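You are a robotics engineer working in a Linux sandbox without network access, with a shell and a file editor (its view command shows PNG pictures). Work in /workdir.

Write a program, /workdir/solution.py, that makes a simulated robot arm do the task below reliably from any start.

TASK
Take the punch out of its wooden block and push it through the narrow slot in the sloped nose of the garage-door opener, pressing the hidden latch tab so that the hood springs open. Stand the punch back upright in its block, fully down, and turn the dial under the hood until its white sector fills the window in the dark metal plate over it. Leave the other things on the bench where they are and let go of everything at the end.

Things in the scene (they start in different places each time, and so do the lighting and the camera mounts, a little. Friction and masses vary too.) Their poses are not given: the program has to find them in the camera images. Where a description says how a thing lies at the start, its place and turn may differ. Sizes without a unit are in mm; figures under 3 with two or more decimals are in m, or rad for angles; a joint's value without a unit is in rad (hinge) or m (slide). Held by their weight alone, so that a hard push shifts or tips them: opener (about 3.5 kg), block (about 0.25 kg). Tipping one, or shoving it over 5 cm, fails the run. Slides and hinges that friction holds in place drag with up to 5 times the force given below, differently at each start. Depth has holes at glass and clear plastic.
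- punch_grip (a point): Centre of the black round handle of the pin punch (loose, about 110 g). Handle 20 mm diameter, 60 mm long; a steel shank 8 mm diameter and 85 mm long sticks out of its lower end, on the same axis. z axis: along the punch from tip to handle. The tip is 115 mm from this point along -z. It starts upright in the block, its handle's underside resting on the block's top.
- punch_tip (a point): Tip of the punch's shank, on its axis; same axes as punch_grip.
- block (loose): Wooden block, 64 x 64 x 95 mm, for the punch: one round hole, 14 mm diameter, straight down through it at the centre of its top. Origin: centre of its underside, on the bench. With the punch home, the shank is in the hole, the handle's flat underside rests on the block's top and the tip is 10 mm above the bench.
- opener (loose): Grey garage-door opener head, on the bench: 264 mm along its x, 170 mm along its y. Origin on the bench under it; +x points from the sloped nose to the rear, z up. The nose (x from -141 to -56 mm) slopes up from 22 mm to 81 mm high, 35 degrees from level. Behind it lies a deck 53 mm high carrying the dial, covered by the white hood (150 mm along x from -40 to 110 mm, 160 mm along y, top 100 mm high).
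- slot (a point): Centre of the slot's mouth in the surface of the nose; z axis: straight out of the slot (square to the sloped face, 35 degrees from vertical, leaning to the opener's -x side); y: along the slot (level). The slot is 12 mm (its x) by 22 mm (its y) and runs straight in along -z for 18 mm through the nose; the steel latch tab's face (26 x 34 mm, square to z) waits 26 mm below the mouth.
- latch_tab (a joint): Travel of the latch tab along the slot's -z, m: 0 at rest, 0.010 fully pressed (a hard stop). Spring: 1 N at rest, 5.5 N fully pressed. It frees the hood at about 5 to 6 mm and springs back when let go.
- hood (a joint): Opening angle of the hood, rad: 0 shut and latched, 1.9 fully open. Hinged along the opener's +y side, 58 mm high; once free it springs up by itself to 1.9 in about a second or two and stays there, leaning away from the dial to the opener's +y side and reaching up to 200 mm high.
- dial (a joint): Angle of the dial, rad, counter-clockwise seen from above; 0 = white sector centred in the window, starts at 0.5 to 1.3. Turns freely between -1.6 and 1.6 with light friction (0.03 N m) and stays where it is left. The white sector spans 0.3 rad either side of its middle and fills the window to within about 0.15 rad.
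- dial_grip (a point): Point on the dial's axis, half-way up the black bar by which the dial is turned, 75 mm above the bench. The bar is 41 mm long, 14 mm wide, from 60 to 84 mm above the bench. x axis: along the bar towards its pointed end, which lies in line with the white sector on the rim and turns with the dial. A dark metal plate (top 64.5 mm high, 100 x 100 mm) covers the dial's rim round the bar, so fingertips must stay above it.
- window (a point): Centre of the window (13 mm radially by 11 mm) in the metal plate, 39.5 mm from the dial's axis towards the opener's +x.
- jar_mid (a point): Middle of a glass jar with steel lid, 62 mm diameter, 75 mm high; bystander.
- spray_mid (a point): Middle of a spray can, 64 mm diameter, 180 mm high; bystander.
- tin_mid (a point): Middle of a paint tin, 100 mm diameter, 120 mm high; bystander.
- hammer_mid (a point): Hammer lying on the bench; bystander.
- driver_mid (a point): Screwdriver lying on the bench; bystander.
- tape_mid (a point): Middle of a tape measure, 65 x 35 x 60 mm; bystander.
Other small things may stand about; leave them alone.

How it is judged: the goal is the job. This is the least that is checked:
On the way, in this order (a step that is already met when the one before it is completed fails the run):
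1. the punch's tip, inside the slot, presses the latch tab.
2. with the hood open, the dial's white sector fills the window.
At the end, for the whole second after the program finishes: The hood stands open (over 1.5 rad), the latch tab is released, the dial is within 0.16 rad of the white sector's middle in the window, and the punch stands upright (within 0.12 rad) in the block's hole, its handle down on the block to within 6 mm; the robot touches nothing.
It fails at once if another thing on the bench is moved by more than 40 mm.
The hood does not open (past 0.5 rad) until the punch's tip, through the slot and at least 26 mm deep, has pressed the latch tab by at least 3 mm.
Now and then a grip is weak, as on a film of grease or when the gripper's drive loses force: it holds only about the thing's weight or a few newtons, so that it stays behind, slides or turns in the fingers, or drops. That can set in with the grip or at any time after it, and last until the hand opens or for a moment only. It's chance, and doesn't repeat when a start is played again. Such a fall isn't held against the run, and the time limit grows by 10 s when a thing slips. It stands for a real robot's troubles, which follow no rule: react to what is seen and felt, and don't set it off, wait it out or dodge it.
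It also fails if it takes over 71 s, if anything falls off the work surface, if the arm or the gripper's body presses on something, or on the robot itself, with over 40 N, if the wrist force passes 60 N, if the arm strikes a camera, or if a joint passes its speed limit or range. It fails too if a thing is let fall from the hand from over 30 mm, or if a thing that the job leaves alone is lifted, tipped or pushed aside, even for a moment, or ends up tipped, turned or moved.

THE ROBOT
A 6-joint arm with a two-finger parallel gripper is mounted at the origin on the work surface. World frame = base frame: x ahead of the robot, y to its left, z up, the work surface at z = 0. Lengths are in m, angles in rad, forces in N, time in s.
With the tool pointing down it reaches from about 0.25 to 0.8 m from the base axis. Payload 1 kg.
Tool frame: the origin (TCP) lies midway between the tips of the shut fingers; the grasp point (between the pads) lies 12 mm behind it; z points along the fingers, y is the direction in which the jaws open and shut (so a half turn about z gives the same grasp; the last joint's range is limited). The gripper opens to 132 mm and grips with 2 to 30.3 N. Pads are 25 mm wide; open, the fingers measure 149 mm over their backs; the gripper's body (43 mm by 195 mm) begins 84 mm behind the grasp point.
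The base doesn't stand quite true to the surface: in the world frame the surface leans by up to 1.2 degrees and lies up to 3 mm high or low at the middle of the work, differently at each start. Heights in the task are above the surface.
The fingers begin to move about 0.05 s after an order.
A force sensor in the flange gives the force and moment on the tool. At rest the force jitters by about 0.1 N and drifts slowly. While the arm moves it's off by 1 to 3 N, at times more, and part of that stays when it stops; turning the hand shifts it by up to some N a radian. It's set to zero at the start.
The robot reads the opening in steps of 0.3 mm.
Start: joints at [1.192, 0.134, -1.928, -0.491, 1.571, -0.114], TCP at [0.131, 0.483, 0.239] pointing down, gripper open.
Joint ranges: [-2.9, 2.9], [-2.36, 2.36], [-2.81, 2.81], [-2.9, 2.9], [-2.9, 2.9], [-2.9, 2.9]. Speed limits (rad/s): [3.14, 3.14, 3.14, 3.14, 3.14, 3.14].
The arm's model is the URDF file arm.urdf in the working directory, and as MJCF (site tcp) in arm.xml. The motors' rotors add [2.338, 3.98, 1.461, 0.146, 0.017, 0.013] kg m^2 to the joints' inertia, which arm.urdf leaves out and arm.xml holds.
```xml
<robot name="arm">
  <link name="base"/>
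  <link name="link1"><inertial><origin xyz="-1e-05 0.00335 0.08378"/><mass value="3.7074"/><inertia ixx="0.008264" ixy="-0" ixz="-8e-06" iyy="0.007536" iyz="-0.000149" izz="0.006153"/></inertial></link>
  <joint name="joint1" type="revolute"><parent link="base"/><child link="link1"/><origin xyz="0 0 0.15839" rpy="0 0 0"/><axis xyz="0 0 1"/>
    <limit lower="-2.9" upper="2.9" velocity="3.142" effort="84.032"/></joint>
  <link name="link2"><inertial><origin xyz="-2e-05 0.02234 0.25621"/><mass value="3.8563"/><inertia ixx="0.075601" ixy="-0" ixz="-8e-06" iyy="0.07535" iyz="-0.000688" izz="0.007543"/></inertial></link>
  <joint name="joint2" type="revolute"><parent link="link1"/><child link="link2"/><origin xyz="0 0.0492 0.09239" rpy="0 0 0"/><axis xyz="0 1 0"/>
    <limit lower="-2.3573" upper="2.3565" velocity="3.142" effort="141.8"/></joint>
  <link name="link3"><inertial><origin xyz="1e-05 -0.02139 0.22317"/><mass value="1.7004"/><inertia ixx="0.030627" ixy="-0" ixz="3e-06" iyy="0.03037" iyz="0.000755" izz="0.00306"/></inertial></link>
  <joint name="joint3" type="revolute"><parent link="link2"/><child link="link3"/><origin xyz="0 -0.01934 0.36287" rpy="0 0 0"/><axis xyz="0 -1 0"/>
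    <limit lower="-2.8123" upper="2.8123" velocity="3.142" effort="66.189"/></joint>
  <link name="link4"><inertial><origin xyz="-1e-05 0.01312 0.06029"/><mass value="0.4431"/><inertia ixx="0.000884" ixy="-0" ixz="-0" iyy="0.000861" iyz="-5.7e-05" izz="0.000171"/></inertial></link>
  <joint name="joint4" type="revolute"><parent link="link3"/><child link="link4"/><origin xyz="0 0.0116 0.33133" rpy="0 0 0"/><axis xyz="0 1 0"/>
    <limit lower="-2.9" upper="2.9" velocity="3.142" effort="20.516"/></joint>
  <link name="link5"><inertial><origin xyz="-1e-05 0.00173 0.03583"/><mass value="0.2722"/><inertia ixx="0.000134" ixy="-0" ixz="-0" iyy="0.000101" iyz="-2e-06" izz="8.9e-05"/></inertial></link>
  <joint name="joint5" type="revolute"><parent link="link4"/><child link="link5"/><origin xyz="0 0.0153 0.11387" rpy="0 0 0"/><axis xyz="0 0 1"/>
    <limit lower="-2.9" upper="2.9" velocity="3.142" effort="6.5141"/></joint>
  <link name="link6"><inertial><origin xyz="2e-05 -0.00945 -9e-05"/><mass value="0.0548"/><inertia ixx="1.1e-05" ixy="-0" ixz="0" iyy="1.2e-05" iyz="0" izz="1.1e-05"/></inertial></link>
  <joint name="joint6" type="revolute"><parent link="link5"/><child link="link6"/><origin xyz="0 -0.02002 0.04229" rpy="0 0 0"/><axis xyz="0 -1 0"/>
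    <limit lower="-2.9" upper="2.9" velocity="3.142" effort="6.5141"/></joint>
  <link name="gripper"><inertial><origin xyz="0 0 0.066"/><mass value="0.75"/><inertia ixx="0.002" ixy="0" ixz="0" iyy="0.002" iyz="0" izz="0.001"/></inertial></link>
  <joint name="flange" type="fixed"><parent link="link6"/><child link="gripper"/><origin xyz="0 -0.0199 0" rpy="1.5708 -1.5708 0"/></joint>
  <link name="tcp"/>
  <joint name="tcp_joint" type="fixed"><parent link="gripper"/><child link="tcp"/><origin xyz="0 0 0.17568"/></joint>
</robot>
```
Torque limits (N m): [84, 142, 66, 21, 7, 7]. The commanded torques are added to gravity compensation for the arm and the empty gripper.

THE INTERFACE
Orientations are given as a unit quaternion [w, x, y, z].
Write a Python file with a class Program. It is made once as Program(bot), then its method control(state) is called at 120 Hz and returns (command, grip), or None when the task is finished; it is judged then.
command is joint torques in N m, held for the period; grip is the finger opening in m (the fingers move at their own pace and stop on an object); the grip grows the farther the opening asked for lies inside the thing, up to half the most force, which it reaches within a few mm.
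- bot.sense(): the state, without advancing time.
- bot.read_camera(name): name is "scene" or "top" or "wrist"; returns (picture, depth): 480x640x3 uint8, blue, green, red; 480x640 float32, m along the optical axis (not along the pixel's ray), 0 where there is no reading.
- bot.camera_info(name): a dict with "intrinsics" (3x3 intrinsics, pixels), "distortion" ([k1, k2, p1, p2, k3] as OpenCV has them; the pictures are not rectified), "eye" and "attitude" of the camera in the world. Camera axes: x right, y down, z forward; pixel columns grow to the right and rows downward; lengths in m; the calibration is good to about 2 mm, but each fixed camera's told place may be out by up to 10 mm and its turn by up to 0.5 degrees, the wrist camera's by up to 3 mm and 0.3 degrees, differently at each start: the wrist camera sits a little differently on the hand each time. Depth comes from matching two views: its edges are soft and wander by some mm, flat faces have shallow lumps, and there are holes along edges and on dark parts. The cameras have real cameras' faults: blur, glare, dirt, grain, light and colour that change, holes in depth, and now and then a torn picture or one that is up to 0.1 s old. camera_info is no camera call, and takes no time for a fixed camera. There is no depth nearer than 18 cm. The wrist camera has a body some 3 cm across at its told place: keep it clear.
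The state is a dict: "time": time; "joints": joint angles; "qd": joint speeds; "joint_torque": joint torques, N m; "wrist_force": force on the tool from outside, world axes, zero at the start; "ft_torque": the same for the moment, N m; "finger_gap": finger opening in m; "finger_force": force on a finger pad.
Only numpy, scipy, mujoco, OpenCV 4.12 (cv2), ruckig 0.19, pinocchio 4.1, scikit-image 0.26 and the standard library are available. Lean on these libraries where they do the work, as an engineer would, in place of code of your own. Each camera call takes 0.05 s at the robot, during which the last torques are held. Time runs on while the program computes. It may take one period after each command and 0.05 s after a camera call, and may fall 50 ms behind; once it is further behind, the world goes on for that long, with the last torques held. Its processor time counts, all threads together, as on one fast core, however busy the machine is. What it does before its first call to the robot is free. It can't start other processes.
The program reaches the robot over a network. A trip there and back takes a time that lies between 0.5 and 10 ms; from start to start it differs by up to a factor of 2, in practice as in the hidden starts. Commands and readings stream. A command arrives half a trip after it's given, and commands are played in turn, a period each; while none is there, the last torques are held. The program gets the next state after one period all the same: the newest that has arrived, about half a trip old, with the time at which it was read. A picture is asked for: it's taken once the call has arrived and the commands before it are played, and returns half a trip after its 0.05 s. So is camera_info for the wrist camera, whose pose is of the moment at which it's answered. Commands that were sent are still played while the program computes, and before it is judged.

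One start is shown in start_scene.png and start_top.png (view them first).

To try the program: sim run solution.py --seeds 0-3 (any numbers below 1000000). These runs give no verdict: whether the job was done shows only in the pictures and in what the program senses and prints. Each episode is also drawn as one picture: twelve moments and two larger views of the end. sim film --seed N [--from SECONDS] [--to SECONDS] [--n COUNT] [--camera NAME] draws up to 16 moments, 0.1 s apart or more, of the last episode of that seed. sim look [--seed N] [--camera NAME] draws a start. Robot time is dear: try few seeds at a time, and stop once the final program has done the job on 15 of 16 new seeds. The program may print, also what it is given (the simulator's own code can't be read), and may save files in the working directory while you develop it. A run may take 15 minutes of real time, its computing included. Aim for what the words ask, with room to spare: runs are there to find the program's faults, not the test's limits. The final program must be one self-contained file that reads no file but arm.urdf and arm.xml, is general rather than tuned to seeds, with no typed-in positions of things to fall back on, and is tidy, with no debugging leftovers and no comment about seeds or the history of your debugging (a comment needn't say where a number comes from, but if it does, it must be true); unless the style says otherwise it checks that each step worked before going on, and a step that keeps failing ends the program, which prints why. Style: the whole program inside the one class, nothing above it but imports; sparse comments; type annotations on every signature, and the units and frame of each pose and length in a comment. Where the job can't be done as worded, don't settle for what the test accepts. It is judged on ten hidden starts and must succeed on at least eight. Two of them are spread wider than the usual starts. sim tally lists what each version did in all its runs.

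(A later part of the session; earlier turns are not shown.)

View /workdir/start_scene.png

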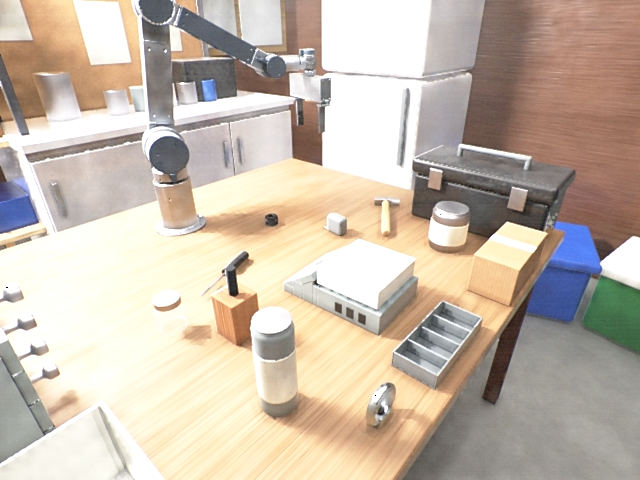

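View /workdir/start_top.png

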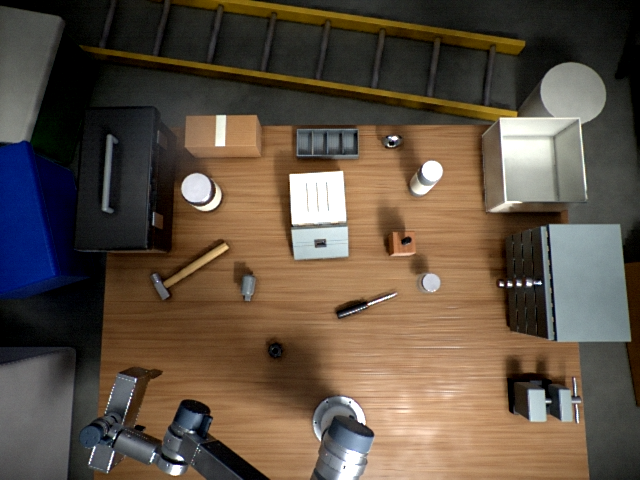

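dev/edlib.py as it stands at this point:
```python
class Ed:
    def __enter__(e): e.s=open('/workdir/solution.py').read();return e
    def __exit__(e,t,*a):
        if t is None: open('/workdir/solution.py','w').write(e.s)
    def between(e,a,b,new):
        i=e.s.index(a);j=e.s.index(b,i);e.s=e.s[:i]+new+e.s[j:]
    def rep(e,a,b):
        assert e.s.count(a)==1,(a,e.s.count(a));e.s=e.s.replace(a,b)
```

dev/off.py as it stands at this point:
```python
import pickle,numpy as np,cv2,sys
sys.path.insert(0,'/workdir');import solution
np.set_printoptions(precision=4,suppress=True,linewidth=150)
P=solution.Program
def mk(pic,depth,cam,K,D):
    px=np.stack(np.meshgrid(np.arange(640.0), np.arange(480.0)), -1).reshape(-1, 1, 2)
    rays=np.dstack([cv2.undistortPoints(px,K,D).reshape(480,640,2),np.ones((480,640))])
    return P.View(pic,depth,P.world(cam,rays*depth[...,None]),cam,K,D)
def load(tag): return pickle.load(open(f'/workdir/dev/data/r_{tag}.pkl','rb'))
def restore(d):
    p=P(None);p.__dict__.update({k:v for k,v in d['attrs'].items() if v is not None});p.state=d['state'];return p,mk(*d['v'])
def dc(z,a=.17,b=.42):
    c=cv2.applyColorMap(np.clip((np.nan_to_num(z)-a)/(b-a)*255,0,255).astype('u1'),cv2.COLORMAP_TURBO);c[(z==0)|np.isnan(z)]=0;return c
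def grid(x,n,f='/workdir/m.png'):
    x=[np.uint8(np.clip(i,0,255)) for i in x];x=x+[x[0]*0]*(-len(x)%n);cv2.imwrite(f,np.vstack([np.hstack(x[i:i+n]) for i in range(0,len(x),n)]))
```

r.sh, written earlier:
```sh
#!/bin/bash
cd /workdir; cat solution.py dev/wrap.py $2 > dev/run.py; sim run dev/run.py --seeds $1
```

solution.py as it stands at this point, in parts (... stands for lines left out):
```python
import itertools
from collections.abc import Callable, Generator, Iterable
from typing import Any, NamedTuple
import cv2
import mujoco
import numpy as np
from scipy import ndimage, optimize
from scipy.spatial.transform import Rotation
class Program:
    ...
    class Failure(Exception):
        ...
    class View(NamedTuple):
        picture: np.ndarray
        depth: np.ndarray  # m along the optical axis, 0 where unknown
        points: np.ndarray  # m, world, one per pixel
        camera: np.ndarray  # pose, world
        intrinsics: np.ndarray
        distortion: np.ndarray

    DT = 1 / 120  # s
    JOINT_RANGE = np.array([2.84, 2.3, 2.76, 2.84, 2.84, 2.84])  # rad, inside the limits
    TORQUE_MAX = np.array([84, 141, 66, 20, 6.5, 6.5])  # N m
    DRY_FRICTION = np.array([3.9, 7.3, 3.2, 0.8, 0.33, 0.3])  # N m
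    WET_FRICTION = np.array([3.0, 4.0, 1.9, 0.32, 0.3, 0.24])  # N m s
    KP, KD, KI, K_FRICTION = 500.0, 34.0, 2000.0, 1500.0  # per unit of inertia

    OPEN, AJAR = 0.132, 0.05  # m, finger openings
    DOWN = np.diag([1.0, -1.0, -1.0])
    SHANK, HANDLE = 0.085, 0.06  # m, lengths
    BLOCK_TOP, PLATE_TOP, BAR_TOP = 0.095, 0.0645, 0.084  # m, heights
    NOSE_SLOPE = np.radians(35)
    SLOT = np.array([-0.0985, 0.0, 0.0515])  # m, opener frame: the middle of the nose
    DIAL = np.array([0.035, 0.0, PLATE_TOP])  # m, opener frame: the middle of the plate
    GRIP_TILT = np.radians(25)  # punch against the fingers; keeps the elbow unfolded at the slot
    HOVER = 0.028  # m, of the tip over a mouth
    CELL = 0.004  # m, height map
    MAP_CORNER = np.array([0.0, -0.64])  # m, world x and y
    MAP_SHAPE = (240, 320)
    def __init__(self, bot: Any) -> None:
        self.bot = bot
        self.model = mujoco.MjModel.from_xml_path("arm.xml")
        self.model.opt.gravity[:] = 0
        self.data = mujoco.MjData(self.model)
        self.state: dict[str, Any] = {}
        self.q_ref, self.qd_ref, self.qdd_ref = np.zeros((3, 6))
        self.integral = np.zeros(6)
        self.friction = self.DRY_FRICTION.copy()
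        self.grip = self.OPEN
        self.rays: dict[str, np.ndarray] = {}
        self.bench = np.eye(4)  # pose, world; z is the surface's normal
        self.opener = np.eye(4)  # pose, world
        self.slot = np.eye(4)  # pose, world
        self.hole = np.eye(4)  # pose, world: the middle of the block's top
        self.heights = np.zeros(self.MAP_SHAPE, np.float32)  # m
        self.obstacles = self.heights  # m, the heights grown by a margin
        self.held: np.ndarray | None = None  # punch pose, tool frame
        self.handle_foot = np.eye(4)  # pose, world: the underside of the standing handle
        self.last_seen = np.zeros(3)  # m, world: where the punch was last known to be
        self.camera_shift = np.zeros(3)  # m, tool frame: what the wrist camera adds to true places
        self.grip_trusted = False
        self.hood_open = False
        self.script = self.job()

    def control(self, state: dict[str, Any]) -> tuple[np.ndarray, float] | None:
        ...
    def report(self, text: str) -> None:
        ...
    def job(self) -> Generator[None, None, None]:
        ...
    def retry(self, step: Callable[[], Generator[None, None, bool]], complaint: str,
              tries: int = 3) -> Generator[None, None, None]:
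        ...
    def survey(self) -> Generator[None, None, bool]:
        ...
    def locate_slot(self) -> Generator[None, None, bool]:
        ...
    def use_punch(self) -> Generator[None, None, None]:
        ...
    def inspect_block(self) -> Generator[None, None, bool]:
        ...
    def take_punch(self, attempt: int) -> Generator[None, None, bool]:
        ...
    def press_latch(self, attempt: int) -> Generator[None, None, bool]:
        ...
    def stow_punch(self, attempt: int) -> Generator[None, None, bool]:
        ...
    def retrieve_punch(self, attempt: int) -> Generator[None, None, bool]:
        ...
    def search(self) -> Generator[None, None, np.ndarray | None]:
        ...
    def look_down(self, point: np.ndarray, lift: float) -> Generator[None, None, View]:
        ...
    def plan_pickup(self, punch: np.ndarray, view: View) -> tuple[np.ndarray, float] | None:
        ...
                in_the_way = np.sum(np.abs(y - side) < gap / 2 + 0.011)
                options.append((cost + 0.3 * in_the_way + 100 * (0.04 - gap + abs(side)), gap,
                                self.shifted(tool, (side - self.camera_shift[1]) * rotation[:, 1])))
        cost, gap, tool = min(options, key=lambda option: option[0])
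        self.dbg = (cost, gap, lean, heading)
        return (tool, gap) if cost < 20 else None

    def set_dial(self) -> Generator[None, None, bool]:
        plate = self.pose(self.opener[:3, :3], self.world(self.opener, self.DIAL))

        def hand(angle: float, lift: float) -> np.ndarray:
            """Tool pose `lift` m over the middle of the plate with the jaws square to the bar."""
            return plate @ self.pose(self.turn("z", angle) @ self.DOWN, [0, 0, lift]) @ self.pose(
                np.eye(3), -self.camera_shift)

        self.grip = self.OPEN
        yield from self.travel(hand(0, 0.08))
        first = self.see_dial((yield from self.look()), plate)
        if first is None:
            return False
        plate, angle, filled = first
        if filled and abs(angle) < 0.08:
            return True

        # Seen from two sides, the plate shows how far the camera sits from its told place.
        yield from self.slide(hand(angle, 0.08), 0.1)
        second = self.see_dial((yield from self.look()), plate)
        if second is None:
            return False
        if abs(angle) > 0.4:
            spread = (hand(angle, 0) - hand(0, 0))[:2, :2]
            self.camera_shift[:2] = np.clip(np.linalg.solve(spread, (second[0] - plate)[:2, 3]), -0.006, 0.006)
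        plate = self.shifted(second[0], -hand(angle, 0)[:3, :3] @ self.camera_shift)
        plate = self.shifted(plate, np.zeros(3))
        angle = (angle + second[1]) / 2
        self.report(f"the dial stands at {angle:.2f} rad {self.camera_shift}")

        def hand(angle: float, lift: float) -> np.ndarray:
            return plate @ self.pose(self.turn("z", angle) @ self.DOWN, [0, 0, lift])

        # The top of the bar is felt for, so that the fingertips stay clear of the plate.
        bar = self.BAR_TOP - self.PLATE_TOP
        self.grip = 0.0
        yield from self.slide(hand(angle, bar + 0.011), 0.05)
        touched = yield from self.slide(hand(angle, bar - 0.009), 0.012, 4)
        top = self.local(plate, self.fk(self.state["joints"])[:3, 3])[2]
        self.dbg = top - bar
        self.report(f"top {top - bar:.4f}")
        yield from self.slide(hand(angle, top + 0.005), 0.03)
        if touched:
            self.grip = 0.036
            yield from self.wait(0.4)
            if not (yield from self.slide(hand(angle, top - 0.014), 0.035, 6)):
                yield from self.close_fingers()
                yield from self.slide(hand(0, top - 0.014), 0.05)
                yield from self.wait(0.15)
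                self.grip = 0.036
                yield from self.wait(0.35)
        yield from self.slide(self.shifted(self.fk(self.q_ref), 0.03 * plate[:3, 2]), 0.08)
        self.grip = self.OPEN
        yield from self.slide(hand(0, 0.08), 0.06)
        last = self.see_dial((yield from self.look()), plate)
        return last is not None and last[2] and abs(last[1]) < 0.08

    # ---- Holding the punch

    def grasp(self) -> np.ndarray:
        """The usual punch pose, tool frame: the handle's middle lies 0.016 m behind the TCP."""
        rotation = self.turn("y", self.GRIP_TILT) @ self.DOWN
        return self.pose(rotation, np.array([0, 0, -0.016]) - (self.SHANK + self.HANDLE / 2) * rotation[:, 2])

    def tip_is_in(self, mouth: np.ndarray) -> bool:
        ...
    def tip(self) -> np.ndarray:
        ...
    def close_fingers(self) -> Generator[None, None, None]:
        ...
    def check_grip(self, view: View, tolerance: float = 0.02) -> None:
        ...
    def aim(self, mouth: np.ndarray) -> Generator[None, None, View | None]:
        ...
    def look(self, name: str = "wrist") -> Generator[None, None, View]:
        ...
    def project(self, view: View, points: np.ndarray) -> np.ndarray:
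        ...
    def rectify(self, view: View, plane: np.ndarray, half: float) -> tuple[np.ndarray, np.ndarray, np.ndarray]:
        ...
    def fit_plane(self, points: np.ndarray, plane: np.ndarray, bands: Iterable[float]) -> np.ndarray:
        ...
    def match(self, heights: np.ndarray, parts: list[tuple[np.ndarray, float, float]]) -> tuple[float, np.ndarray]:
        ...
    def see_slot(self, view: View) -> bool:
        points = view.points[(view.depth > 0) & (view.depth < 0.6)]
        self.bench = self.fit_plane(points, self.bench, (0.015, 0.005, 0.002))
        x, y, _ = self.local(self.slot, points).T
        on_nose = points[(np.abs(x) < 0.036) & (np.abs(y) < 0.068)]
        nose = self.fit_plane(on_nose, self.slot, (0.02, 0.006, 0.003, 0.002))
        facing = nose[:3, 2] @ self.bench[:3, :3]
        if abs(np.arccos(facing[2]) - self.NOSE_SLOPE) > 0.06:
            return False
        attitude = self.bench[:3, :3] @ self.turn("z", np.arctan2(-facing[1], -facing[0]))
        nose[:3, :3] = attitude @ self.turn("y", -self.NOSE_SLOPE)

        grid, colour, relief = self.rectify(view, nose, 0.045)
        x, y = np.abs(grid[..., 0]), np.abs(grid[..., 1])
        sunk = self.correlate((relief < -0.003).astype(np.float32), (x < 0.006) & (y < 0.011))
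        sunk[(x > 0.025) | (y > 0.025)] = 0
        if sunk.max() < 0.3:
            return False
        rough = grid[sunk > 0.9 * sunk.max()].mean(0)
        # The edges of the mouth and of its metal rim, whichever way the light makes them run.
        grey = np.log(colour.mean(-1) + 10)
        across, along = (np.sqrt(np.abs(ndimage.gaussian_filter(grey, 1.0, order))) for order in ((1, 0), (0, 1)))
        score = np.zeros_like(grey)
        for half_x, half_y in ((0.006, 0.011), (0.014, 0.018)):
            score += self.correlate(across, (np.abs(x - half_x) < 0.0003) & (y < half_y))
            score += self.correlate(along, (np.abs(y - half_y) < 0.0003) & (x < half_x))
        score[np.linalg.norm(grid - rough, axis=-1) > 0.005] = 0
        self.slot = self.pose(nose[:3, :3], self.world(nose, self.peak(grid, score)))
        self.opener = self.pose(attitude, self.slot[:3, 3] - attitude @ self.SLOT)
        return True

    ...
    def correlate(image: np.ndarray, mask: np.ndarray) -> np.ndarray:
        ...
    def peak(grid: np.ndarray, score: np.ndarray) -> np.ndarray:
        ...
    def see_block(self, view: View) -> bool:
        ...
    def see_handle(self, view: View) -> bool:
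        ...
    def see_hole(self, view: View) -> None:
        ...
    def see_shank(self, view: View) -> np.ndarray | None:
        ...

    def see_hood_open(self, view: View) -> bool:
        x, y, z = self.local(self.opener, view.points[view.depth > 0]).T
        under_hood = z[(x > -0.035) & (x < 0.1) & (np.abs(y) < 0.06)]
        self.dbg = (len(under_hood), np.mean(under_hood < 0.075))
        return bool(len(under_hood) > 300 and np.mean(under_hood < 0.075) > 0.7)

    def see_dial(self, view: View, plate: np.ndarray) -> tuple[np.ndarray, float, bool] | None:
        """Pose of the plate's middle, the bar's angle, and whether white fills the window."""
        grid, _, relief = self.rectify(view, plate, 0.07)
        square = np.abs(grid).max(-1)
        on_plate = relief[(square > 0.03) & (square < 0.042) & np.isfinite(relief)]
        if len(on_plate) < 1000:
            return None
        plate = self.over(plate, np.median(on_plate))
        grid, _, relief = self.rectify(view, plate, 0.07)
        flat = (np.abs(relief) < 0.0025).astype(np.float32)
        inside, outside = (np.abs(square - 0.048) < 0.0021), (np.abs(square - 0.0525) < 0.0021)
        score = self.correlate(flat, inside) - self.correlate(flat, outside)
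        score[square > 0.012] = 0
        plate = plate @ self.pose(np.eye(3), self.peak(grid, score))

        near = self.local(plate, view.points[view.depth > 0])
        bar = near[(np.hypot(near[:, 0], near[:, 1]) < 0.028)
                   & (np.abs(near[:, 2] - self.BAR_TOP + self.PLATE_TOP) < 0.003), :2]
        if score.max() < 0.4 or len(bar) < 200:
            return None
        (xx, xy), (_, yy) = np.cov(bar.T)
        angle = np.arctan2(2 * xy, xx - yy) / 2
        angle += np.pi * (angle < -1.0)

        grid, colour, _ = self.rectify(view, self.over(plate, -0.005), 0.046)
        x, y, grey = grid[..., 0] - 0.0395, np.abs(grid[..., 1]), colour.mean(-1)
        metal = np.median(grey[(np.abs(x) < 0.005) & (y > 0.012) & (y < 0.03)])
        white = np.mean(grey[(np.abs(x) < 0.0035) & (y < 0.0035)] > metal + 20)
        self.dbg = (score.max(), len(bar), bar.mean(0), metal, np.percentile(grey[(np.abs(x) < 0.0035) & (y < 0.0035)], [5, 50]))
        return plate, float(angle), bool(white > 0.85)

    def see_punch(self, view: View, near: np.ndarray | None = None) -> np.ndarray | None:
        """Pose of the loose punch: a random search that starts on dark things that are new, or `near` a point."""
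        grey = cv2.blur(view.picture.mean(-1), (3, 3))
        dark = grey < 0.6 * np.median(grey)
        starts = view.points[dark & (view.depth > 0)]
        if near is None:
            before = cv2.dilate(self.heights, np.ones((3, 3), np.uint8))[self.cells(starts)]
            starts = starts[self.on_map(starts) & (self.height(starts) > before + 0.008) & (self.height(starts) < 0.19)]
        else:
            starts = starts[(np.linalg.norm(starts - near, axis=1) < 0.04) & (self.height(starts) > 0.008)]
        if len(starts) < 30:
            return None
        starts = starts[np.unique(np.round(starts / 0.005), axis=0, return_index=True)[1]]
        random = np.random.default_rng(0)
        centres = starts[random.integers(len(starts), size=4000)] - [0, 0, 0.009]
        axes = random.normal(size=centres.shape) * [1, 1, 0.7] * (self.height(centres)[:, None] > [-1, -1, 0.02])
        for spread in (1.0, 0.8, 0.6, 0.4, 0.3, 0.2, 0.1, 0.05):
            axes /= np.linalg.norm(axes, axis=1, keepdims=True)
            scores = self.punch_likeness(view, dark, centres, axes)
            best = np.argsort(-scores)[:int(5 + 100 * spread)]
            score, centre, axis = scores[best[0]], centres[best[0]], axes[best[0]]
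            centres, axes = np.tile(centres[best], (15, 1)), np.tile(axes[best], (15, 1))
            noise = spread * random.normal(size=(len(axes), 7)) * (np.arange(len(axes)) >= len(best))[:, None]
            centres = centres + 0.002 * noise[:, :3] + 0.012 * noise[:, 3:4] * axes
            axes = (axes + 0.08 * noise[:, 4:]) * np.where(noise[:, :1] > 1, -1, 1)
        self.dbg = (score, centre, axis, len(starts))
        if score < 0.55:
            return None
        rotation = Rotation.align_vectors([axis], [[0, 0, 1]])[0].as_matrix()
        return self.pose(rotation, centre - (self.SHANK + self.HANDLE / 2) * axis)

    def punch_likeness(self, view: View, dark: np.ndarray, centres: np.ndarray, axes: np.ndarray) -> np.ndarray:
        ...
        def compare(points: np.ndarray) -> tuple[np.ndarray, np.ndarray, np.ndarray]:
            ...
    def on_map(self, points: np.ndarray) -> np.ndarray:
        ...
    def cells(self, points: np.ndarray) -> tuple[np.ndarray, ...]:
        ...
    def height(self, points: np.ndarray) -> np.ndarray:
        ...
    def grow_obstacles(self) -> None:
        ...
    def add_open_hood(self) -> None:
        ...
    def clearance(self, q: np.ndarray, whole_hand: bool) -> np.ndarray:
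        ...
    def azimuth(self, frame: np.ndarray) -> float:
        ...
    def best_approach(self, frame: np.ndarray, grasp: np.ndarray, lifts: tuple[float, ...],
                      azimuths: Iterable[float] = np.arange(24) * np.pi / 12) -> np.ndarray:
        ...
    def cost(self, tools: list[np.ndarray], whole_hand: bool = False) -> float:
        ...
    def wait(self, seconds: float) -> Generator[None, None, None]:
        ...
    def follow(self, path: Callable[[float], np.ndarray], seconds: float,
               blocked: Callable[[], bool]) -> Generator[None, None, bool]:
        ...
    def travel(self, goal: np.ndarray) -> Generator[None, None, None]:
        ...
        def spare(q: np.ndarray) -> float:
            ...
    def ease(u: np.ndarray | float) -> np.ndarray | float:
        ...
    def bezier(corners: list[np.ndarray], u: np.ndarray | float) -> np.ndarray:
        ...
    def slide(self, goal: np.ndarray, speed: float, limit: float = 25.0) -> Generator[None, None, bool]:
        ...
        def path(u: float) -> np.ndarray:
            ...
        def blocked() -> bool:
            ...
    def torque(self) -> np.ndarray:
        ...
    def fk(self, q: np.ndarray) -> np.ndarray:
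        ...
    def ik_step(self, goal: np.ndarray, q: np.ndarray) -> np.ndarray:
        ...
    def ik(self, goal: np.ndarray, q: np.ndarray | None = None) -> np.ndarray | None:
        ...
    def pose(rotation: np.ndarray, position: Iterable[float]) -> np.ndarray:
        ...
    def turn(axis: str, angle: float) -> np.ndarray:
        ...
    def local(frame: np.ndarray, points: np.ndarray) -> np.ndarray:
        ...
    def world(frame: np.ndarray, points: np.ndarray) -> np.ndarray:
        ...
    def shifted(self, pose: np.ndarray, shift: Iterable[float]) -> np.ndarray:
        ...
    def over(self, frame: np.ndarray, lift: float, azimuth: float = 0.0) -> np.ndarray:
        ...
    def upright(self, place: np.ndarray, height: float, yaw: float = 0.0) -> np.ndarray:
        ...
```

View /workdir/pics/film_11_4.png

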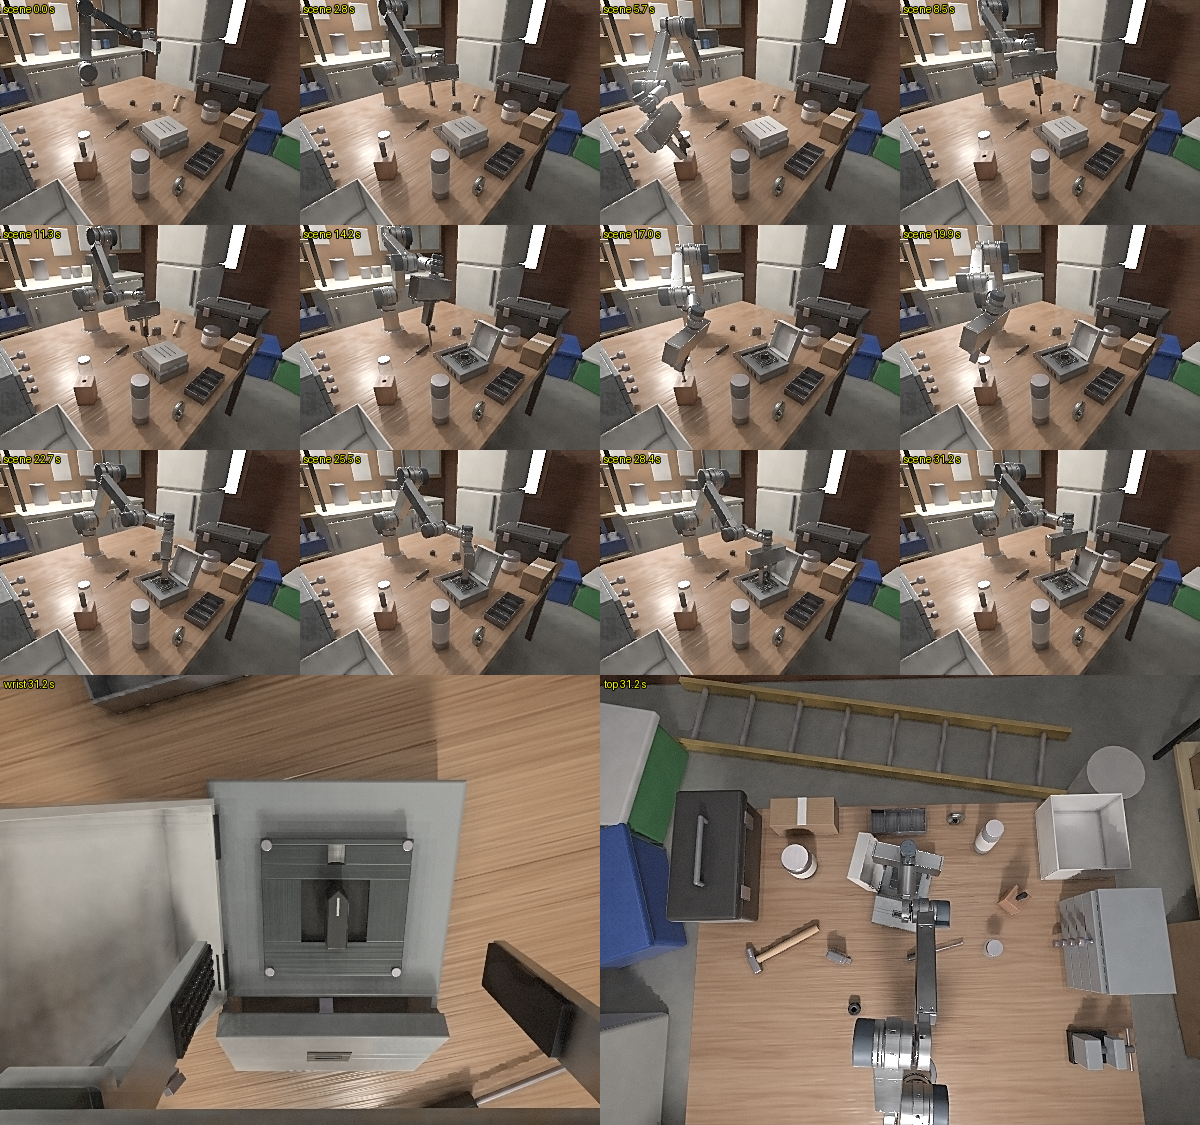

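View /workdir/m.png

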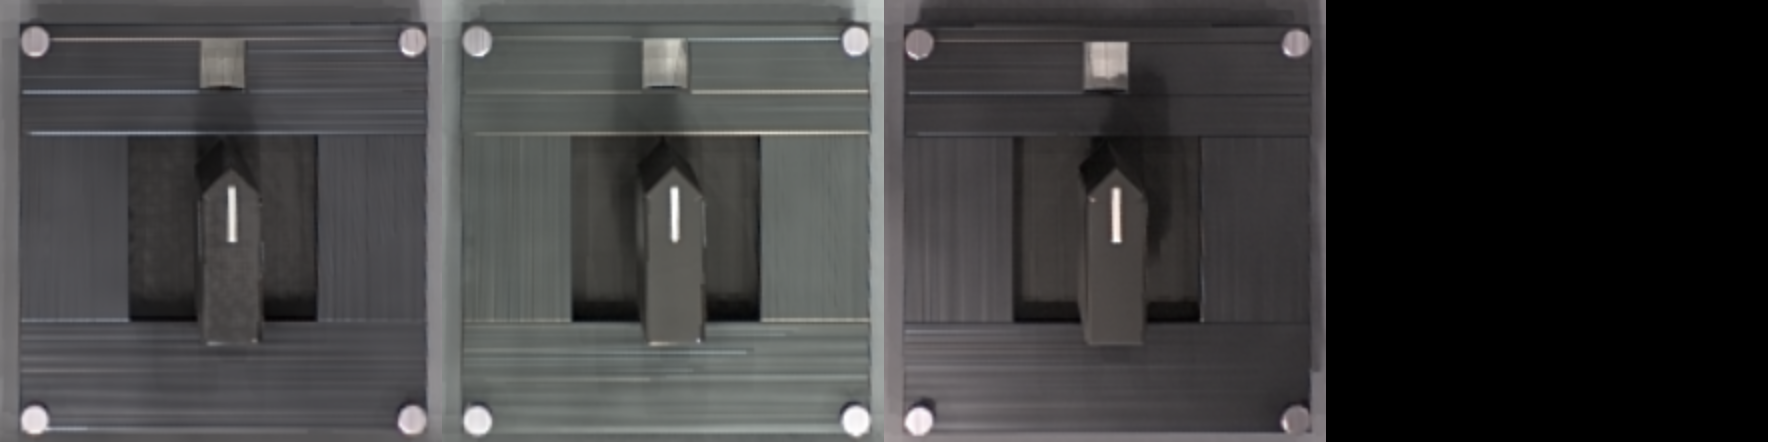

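```bash
cd /workdir/dev; python - <<'E'
from edlib import *
with Ed() as e:
    e.between("    def set_dial(","    # ---- Holding",'''    def set_dial(self) -> Generator[None, None, bool]:
        self.grip = self.OPEN
        yield from self.travel(self.over_dial(0, 0.08))
        first = self.see_dial((yield from self.look()))
        if first is None:
            return False
        if first.is_set:
            return True
        turned = self.over_dial(first.angle, 0.08)
        yield from self.slide(turned, 0.1)
        second = self.see_dial((yield from self.look()))
        if second is None:
            return False

        # Seen from two sides, the plate shows how far the camera sits from its told place.
        if abs(first.angle) > 0.4:
            spread = (turned - self.over_dial(0, 0.08))[:2, :2]
            shift = np.linalg.solve(spread, (second.centre - first.centre)[:2])
            self.camera_shift[:2] = np.clip(shift, -0.006, 0.006)
        self.plate[:3, 3] = second.centre - turned[:3, :3] @ self.camera_shift
        yield from self.turn_dial((first.angle + second.angle) / 2)

        self.grip = self.OPEN
        yield from self.slide(self.over_dial(0, 0.08), 0.06)
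        last = self.see_dial((yield from self.look()))
        return last is not None and last.is_set

    def turn_dial(self, angle: float) -> Generator[None, None, None]:
        """Feels for the top of the bar, so that the fingertips stay over the plate, and turns it to 0."""
        bar = self.BAR_TOP - self.PLATE_TOP
        self.grip = 0.0
        yield from self.slide(self.over_dial(angle, bar + 0.012), 0.05)
        if (yield from self.slide(self.over_dial(angle, bar - 0.01), 0.012, 4)):
            bar = self.local(self.plate, self.fk(self.state["joints"])[:3, 3])[2]
            yield from self.slide(self.over_dial(angle, bar + 0.005), 0.03)
            self.grip = 0.036
            yield from self.wait(0.4)
            if not (yield from self.slide(self.over_dial(angle, bar - 0.014), 0.03, 6)):
                yield from self.close_fingers()
                yield from self.slide(self.over_dial(0, bar - 0.014), 0.05)
                yield from self.wait(0.15)
                self.grip = 0.036
                yield from self.wait(0.35)
        yield from self.slide(self.shifted(self.fk(self.q_ref), 0.03 * self.plate[:3, 2]), 0.08)

    def over_dial(self, angle: float, lift: float) -> np.ndarray:
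        """Tool pose `lift` m over the middle of the plate, with the jaws square to a bar at `angle`."""
        return self.plate @ self.pose(self.turn("z", angle) @ self.DOWN, [0, 0, lift])

''')
    e.rep('''    DT = 1 / 120''','''    class Dial(NamedTuple):
        centre: np.ndarray  # m, world: the middle of the plate's top
        angle: float  # rad, of the bar from the opener's x
        is_set: bool

    DT = 1 / 120''')
    e.rep("        self.hole = np.eye(4)","        self.plate = np.eye(4)  # pose, world: the middle of the plate over the dial\n        self.hole = np.eye(4)")
    e.rep("attitude @ self.SLOT)\n","attitude @ self.SLOT)\n        self.plate = self.opener @ self.pose(np.eye(3), self.DIAL)\n")
    e.between("    def see_dial(",'        square = np.abs(grid)','''    def see_dial(self, view: View) -> Dial | None:
        grid, _, relief = self.rectify(view, self.plate, 0.07)
''')
    e.rep("plate = self.over(plate, np.median(on_plate))","plate = self.over(self.plate, np.median(on_plate))")
    e.between("        x, y, grey = grid[..., 0] - 0.0395","    def see_punch",'''        x, y, grey = grid[..., 0], np.abs(grid[..., 1]), colour.mean(-1)
        black = np.median(grey[(np.abs(x) < 0.018) & (y > 0.012) & (y < 0.02)])
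        window = grey[(np.abs(x - 0.0395) < 0.0035) & (y < 0.0035)]
        filled = np.mean(window > 1.1 * black + 15) > 0.85
        self.dbg = (score.max(), len(bar), black, np.percentile(window, [5, 50]))
        return self.Dial(plate[:3, 3], float(angle), bool(filled and abs(angle) < 0.08))

''')
E
cd ..; cat > dev/sum.sh <<'E'
#!/bin/bash
/workdir/dev/r.sh $1 $2 > /workdir/dev/out_$1.txt; grep -v "see_\|drawn" /workdir/dev/out_$1.txt | sed 's/(forces smoothed.*limit)//'
E
chmod +x dev/sum.sh; dev/sum.sh 6-13
```

```text
seed 6: ran (28.77 s, 0.52 s of it while the program computed)
  peaks : {'wrist_N': 9.66, 'joint_speed': 0.65}
  printed:
    TAG 38382
      7.0 s: take_punch worked
     11.1 s: the tip went 34 mm into the slot
     12.2 s: press_latch worked
     16.5 s: the tip went 86 mm into the block
     17.6 s: stow_punch worked
     27.5 s: done
seed 7: ran (28.71 s, 0.56 s of it while the program computed)
  peaks : {'wrist_N': 6.37, 'joint_speed': 0.65}
  printed:
    TAG 34278
      7.0 s: take_punch worked
     11.4 s: the tip went 34 mm into the slot
     12.5 s: press_latch worked
     16.9 s: the tip went 83 mm into the block
     18.0 s: stow_punch worked
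     27.4 s: done
seed 8: ran (29.92 s, 0.61 s of it while the program computed)
  peaks : {'wrist_N': 9.3, 'joint_speed': 0.65}
  printed:
    TAG 38116
      7.2 s: take_punch worked
     11.3 s: the tip went 34 mm into the slot
     12.4 s: press_latch worked
     16.7 s: the tip went 84 mm into the block
     17.8 s: stow_punch worked
     28.6 s: done
seed 9: ran (30.81 s, 0.72 s of it while the program computed)
  peaks : {'wrist_N': 9.44, 'joint_speed': 0.65}
  printed:
    TAG 40645
      7.3 s: take_punch worked
     11.5 s: the tip went 34 mm into the slot
     12.6 s: press_latch worked
     17.1 s: the tip went 87 mm into the block
     18.2 s: stow_punch worked
     29.4 s: done
seed 10: ran (28.9 s, 0.62 s of it while the program computed)
  peaks : {'wrist_N': 9.78, 'joint_speed': 0.65}
  printed:
    TAG 38607
      7.1 s: take_punch worked
     11.2 s: the tip went 34 mm into the slot
     12.3 s: press_latch worked
     16.7 s: the tip went 86 mm into the block
     17.8 s: stow_punch worked
     27.5 s: done
seed 11: ran (28.46 s, 0.62 s of it while the program computed)
  peaks : {'wrist_N': 11.48, 'joint_speed': 0.61}
  printed:
    TAG 37194
      6.9 s: take_punch worked
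     11.1 s: the tip went 34 mm into the slot
     12.2 s: press_latch worked
     16.5 s: the tip went 83 mm into the block
     17.5 s: stow_punch worked
     27.1 s: done
seed 12: ran (30.65 s, 0.64 s of it while the program computed)
  peaks : {'wrist_N': 9.23, 'joint_speed': 0.64}
  printed:
    TAG 36261
      6.8 s: take_punch worked
     11.1 s: the tip went 34 mm into the slot
     12.2 s: press_latch worked
     16.6 s: the tip went 84 mm into the block
     17.6 s: stow_punch worked
     29.3 s: done
seed 13: ran (28.86 s, 0.64 s of it while the program computed)
  peaks : {'wrist_N': 8.64, 'joint_speed': 0.63}
  printed:
    TAG 41111
      6.9 s: take_punch worked
     11.0 s: the tip went 34 mm into the slot
     12.1 s: press_latch worked
     16.3 s: the tip went 83 mm into the block
     17.4 s: stow_punch worked
     27.5 s: done
8 run
```

```bash
cd /workdir; grep "see_dial\|see_hole\|see_handle" dev/out_6-13.txt | sed 's/(\[[^]]*\])//g' | sort -k1,1 -s | cut -c1-110
cat > dev/o8.py <<'E'
from off import *
import re
ims=[]
for tag in re.findall(r'TAG (\d+)',open(sys.argv[1]).read()):
    V,L=load(tag);g=(L[:,39]==0)&(L[:,37]>.012)&(L[:,37]<.0202)&(L[:,38]>0)
    print(tag,'force pct',np.percentile(L[g,38],[5,50]).round(1),'qerr',(abs(L[:,1:7]-L[:,13:19]).max(0)*1e3).round(1),'fr',L[-1,-6:].round(2),'q',L[:,3].min().round(2),L[:,3].max().round(2))
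    p,v=restore(V[2]);p.see_slot(v);g,c,r=p.rectify(v,p.slot,.025)
    c=cv2.resize(c,(404,404))
    for a,b in((12,22),(28,36)):
      for sx in(-1,1):
        for sy in(-1,1): cv2.circle(c,(202+4*sy*b,202+4*sx*a),2,(0,0,255),-1)
    ims.append(c)
grid(ims,4)
E
python dev/o8.py dev/out_6-13.txt
cat > dev/f_drop.py <<'E'

Wrapped=Program
class Program(Wrapped):
    fault=None;t0=None
    def control(s,st):
        r=Wrapped.control(s,st)
        if r is None: return r
        g=s.script;names=[]
        while g is not None and hasattr(g,'gi_code'): names.append(g.gi_code.co_name);g=g.gi_yieldfrom
        step,delay,dur,grip=FAULTS[s.tag%len(FAULTS)]
        if s.t0 is None and step in names: s.t0=st['time']+delay;print('FAULT',step,delay,dur,grip,s.t0)
        if s.t0 is not None and s.t0<st['time']<s.t0+dur and r[1]==0: return r[0],grip
        if s.t0 is not None and s.t0<st['time'] and r[1]>0.03 : s.t0=-99
        return r
E
(cat dev/f_drop.py; echo "FAULTS=[('press_latch',0.7,0.5,0.023)]") > dev/f.py; dev/r.sh 6-7 dev/f.py | grep -v "see_hood\|see_dial"
```

View /workdir/m.png

```text
        see_dial ((, 0.6995, False), (0.8362, 1353, 77.2301, ))
        see_dial ((, 0.727, False), (0.8599, 1336, 85.2412, ))
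        see_dial ((, 0.0152, True), (0.8248, 1343, 76.0584, ))
        see_dial ((, 0.5064, False), (0.8467, 1338, 78.1146, ))
        see_dial ((, 0.4955, False), (0.8786, 1295, 71.7933, ))
        see_dial ((, -0.0053, True), (0.841, 1312, 77.8887, ))
        see_dial ((, 1.0844, False), (0.8688, 1374, 67.3421, ))
        see_dial ((, 1.0845, False), (0.8685, 1343, 82.6458, ))
        see_dial ((, 0.0175, True), (0.868, 1296, 92.6595, ))
        see_dial ((, 1.2614, False), (0.8172, 1355, 74.4447, ))
        see_dial ((, 1.2621, False), (0.8563, 1327, 85.2839, ))
        see_dial ((, 0.0067, True), (0.841, 1306, 84.7533, ))
        see_dial ((, 0.696, False), (0.8713, 1360, 86.8105, ))
        see_dial ((, 0.7014, False), (0.878, 1311, 80.8633, ))
        see_dial ((, 0.0073, True), (0.8645, 1333, 86.3, ))
        see_dial ((, 0.6433, False), (0.8216, 1372, 87.3099, ))
        see_dial ((, 0.6687, False), (0.8137, 1309, 82.8978, ))
        see_dial ((, 0.0208, True), (0.8639, 1294, 93.9541, ))
        see_dial ((, 1.2512, False), (0.8553, 1353, 29.4482, ))
        see_dial ((, 1.261, False), (0.8408, 1291, 52.6012, ))
        see_dial ((, 0.0016, True), (0.8766, 1306, 52.1667, ))
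        see_dial ((, 0.7537, False), (0.8322, 1337, 68.8014, ))
        see_dial ((, 0.7702, False), (0.8344, 1353, 67.3823, ))
        see_dial ((, 0.0051, True), (0.8326, 1357, 76.2288, ))
        see_handle (True, (2368, 0.0604, ))
        see_handle (True, (2490, 0.0604, ))
        see_handle (True, (2332, 0.0604, ))
        see_handle (True, (2350, 0.0605, ))
        see_handle (True, (2164, 0.0603, ))
        see_handle (True, (2394, 0.0607, ))
        see_handle (True, (2432, 0.0606, ))
        see_handle (True, (2541, 0.0606, ))
        see_handle (True, (2202, 0.0603, ))
        see_handle (True, (2181, 0.0604, ))
        see_handle (True, (2401, 0.06, ))
        see_handle (True, (2465, 0.0601, ))
        see_handle (True, (2436, 0.0604, ))
        see_handle (True, (2126, 0.0602, ))
        see_handle (True, (2542, 0.0601, ))
        see_handle (True, (1876, 0.0603, ))
        see_hole (None, (0.579, ))
        see_hole (None, (0.6273, ))
        see_hole (None, (0.6546, ))
        see_hole (None, (0.5056, ))
        see_hole (None, (0.6089, ))
        see_hole (None, (0.6367, ))
        see_hole (None, (0.7046, ))
        see_hole (None, (0.6736, ))
38382 force pct [15.1 15.1] qerr [ 2.9  1.6  3.3  4.8  7.1 29.4] fr [3.71 8.25 3.7  0.86 0.35 0.34] q -2.45 -1.59
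34278 force pct [15.1 15.1] qerr [ 2.   1.7  3.4  3.8  8.4 14.5] fr [3.64 7.79 3.61 0.84 0.34 0.24] q -2.35 -1.24
38116 force pct [15.1 15.1] qerr [ 2.6  2.   2.7  3.8  8.5 17.2] fr [3.58 8.63 3.08 0.87 0.3  0.34] q -2.49 -1.64
40645 force pct [15.1 15.2] qerr [ 3.3  1.8  3.2  6.7  5.1 25.4] fr [3.85 7.42 3.81 0.73 0.34 0.4 ] q -2.46 -1.52
38607 force pct [15.1 15.1] qerr [ 3.   1.7  3.2  5.2 12.9 17.9] fr [3.59 7.61 3.84 0.81 0.3  0.31] q -2.31 -1.36
37194 force pct [15.1 15.1] qerr [ 1.9  2.7  2.2  4.4  8.7 23.2] fr [4.   7.78 3.52 0.81 0.35 0.34] q -2.35 -1.58
36261 force pct [15.1 15.1] qerr [ 2.9  2.4  3.4  4.4  9.9 19.7] fr [3.55 8.29 3.4  0.81 0.44 0.34] q -2.33 -1.37
41111 force pct [13.8 15.1] qerr [ 2.2  1.7  1.9  4.8 10.1 21.2] fr [3.38 7.45 3.6  0.81 0.25 0.31] q -2.35 -1.55
seed 6: ran (50.68 s, 0.81 s of it while the program computed)
  peaks (forces smoothed over 0.04 s; joint_speed as a share of its limit): {'wrist_N': 11.16, 'joint_speed': 0.65}
  printed:
    TAG 38382
        see_slot (True, None)
        see_block (True, (([64.5105, 66.4078]), -0.0035))
        see_handle (True, (2375, 0.0605, ([0.0007, 0.0013])))
        see_shank (([47.9, -1.6, 86.2]), (1078.0, 0.0372, 0.1147, 0.4331))
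      6.9 s: take_punch worked
    FAULT press_latch 0.7 0.5 0.023 7.6083
        see_shank (None, None)
      8.5 s: the punch has slipped out of the fingers
      8.5 s: press_latch failed
        see_block (True, (([66.3928, 66.0901]), -0.0001))
        see_handle (False, None)
        see_punch (([487.1,  94.9,  40.7]), (0.74, ([0.4243, 0.172 , 0.0984]), ([-0.5468,  0.6703,  0.5018]), 107))
        see_punch (([487.3,  92.4,  40.8]), (0.7439, ([0.4227, 0.1696, 0.0965]), ([-0.5612,  0.6711,  0.4844]), 88))
        plan_pickup ((([429.5, 159. ,  79. ]), 0.04), (0.4296, 0.04, 1.0794, -0.8694))
        see_shank (([71.5, -2.3, 66.9]), (1336.0, 0.046, 0.111, 0.7))
     17.1 s: retrieve_punch worked
        see_shank (([72. , -2.5, 66.4]), (1090.0, 0.0465, 0.1109, 0.7209))
        see_block (True, (([67.4018, 65.8883]), -0.0002))
        see_hole (None, (0.3889, ([-0.0006, -0.0006,  0.    ])))
     21.7 s: the tip went 86 mm into the block
     22.8 s: stow_punch worked
        see_block (True, (([66.8822, 65.4592]), 0.0003))
        see_handle (True, (2554, 0.0605, ([-0.0003,  0.    ])))
        see_shank (([47.8, -1.8, 86.7]), (1047.0, 0.0375, 0.1151, 0.4286))
     26.7 s: take_punch worked
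        see_shank (([48.3, -1.7, 88.4]), (1037.0, 0.0372, 0.1168, 0.4271))
     32.9 s: the tip went 36 mm into the slot
        see_shank (([48.3, -1.7, 88.3]), (1034.0, 0.0369, 0.1167, 0.4263))
     34.1 s: press_latch worked
        see_shank (([47.4, -1.8, 85.6]), (1044.0, 0.0374, 0.114, 0.4298))
        see_block (True, (([65.6865, 65.4847]), -0.0))
        see_hole (None, (0.5808, ([-0.0015, -0.0004,  0.    ])))
     38.3 s: the tip went 82 mm into the block
     39.4 s: stow_punch worked
        see_block (True, (([65.9335, 67.3565]), 0.0001))
        see_handle (True, (2530, 0.0604, ([-0.0012,  0.0002])))
     49.3 s: done
seed 7: ran (51.64 s, 0.72 s of it while the program computed)
  peaks (forces smoothed over 0.04 s; joint_speed as a share of its limit): {'wrist_N': 10.77, 'joint_speed': 0.65}
  printed:
    TAG 34278
        see_slot (True, None)
        see_block (True, (([64.7764, 65.9168]), -0.0042))
        see_handle (True, (2344, 0.0604, ([-0.0006,  0.0004])))
        see_shank (([48.3, -3.3, 87.8]), (1019.0, 0.0373, 0.1163, 0.4353))
      7.0 s: take_punch worked
    FAULT press_latch 0.7 0.5 0.023 7.7083
        see_shank (None, None)
      8.8 s: the punch has slipped out of the fingers
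      8.8 s: press_latch failed
        see_block (True, (([64.2824, 67.3632]), -0.0002))
        see_handle (False, None)
        see_punch (([406. , 132.9,   9.1]), (0.9472, ([0.355 , 0.2359, 0.0113]), ([-0.4435,  0.8961,  0.0198]), 115))
        see_punch (([406.4, 137.5,   9.8]), (0.9637, ([0.353 , 0.2393, 0.0122]), ([-0.4643,  0.8854,  0.0204]), 111))
        plan_pickup ((([355.2, 228.1,   9.6]), 0.04), (0.8113, 0.04, 1.5612, -1.088))
        see_shank (([81.9, -3.7, 68.6]), (1496.0, 0.0373, 0.1183, 0.8661))
     18.1 s: retrieve_punch worked
        see_shank (([80.8, -3.8, 67.1]), (1531.0, 0.0404, 0.1165, 0.8697))
        see_block (True, (([68.8596, 64.9027]), -0.0002))
        see_hole (None, (0.4282, ([-0.0014,  0.0004,  0.    ])))
     23.0 s: the tip went 83 mm into the block
     24.1 s: stow_punch worked
        see_block (True, (([66.0655, 65.0624]), 0.0002))
        see_handle (True, (2480, 0.0605, ([0.0002, 0.0013])))
        see_shank (([48. , -3.2, 87.2]), (1048.0, 0.0373, 0.1156, 0.4347))
     28.3 s: take_punch worked
        see_shank (([47.1, -3.1, 87.6]), (1061.0, 0.0371, 0.1156, 0.42))
     34.2 s: the tip went 35 mm into the slot
        see_shank (([47.8, -3.2, 86.6]), (1044.0, 0.0373, 0.115, 0.4331))
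     35.3 s: press_latch worked
        see_shank (([47.4, -3.2, 88.2]), (1082.0, 0.0372, 0.1164, 0.42))
        see_block (True, (([64.7609, 66.3788]), -0.0001))
        see_hole (None, (0.6066, ([-0.0019,  0.0001,  0.    ])))
     39.8 s: the tip went 84 mm into the block
     40.9 s: stow_punch worked
        see_block (True, (([64.2061, 66.7151]), 0.0001))
        see_handle (True, (2069, 0.0606, ([-0.0018,  0.    ])))
     50.2 s: done
seed 6 drawn, picture: /workdir/pics/film_21_6.png
seed 7 drawn, picture: /workdir/pics/film_21_7.png
2 run
```

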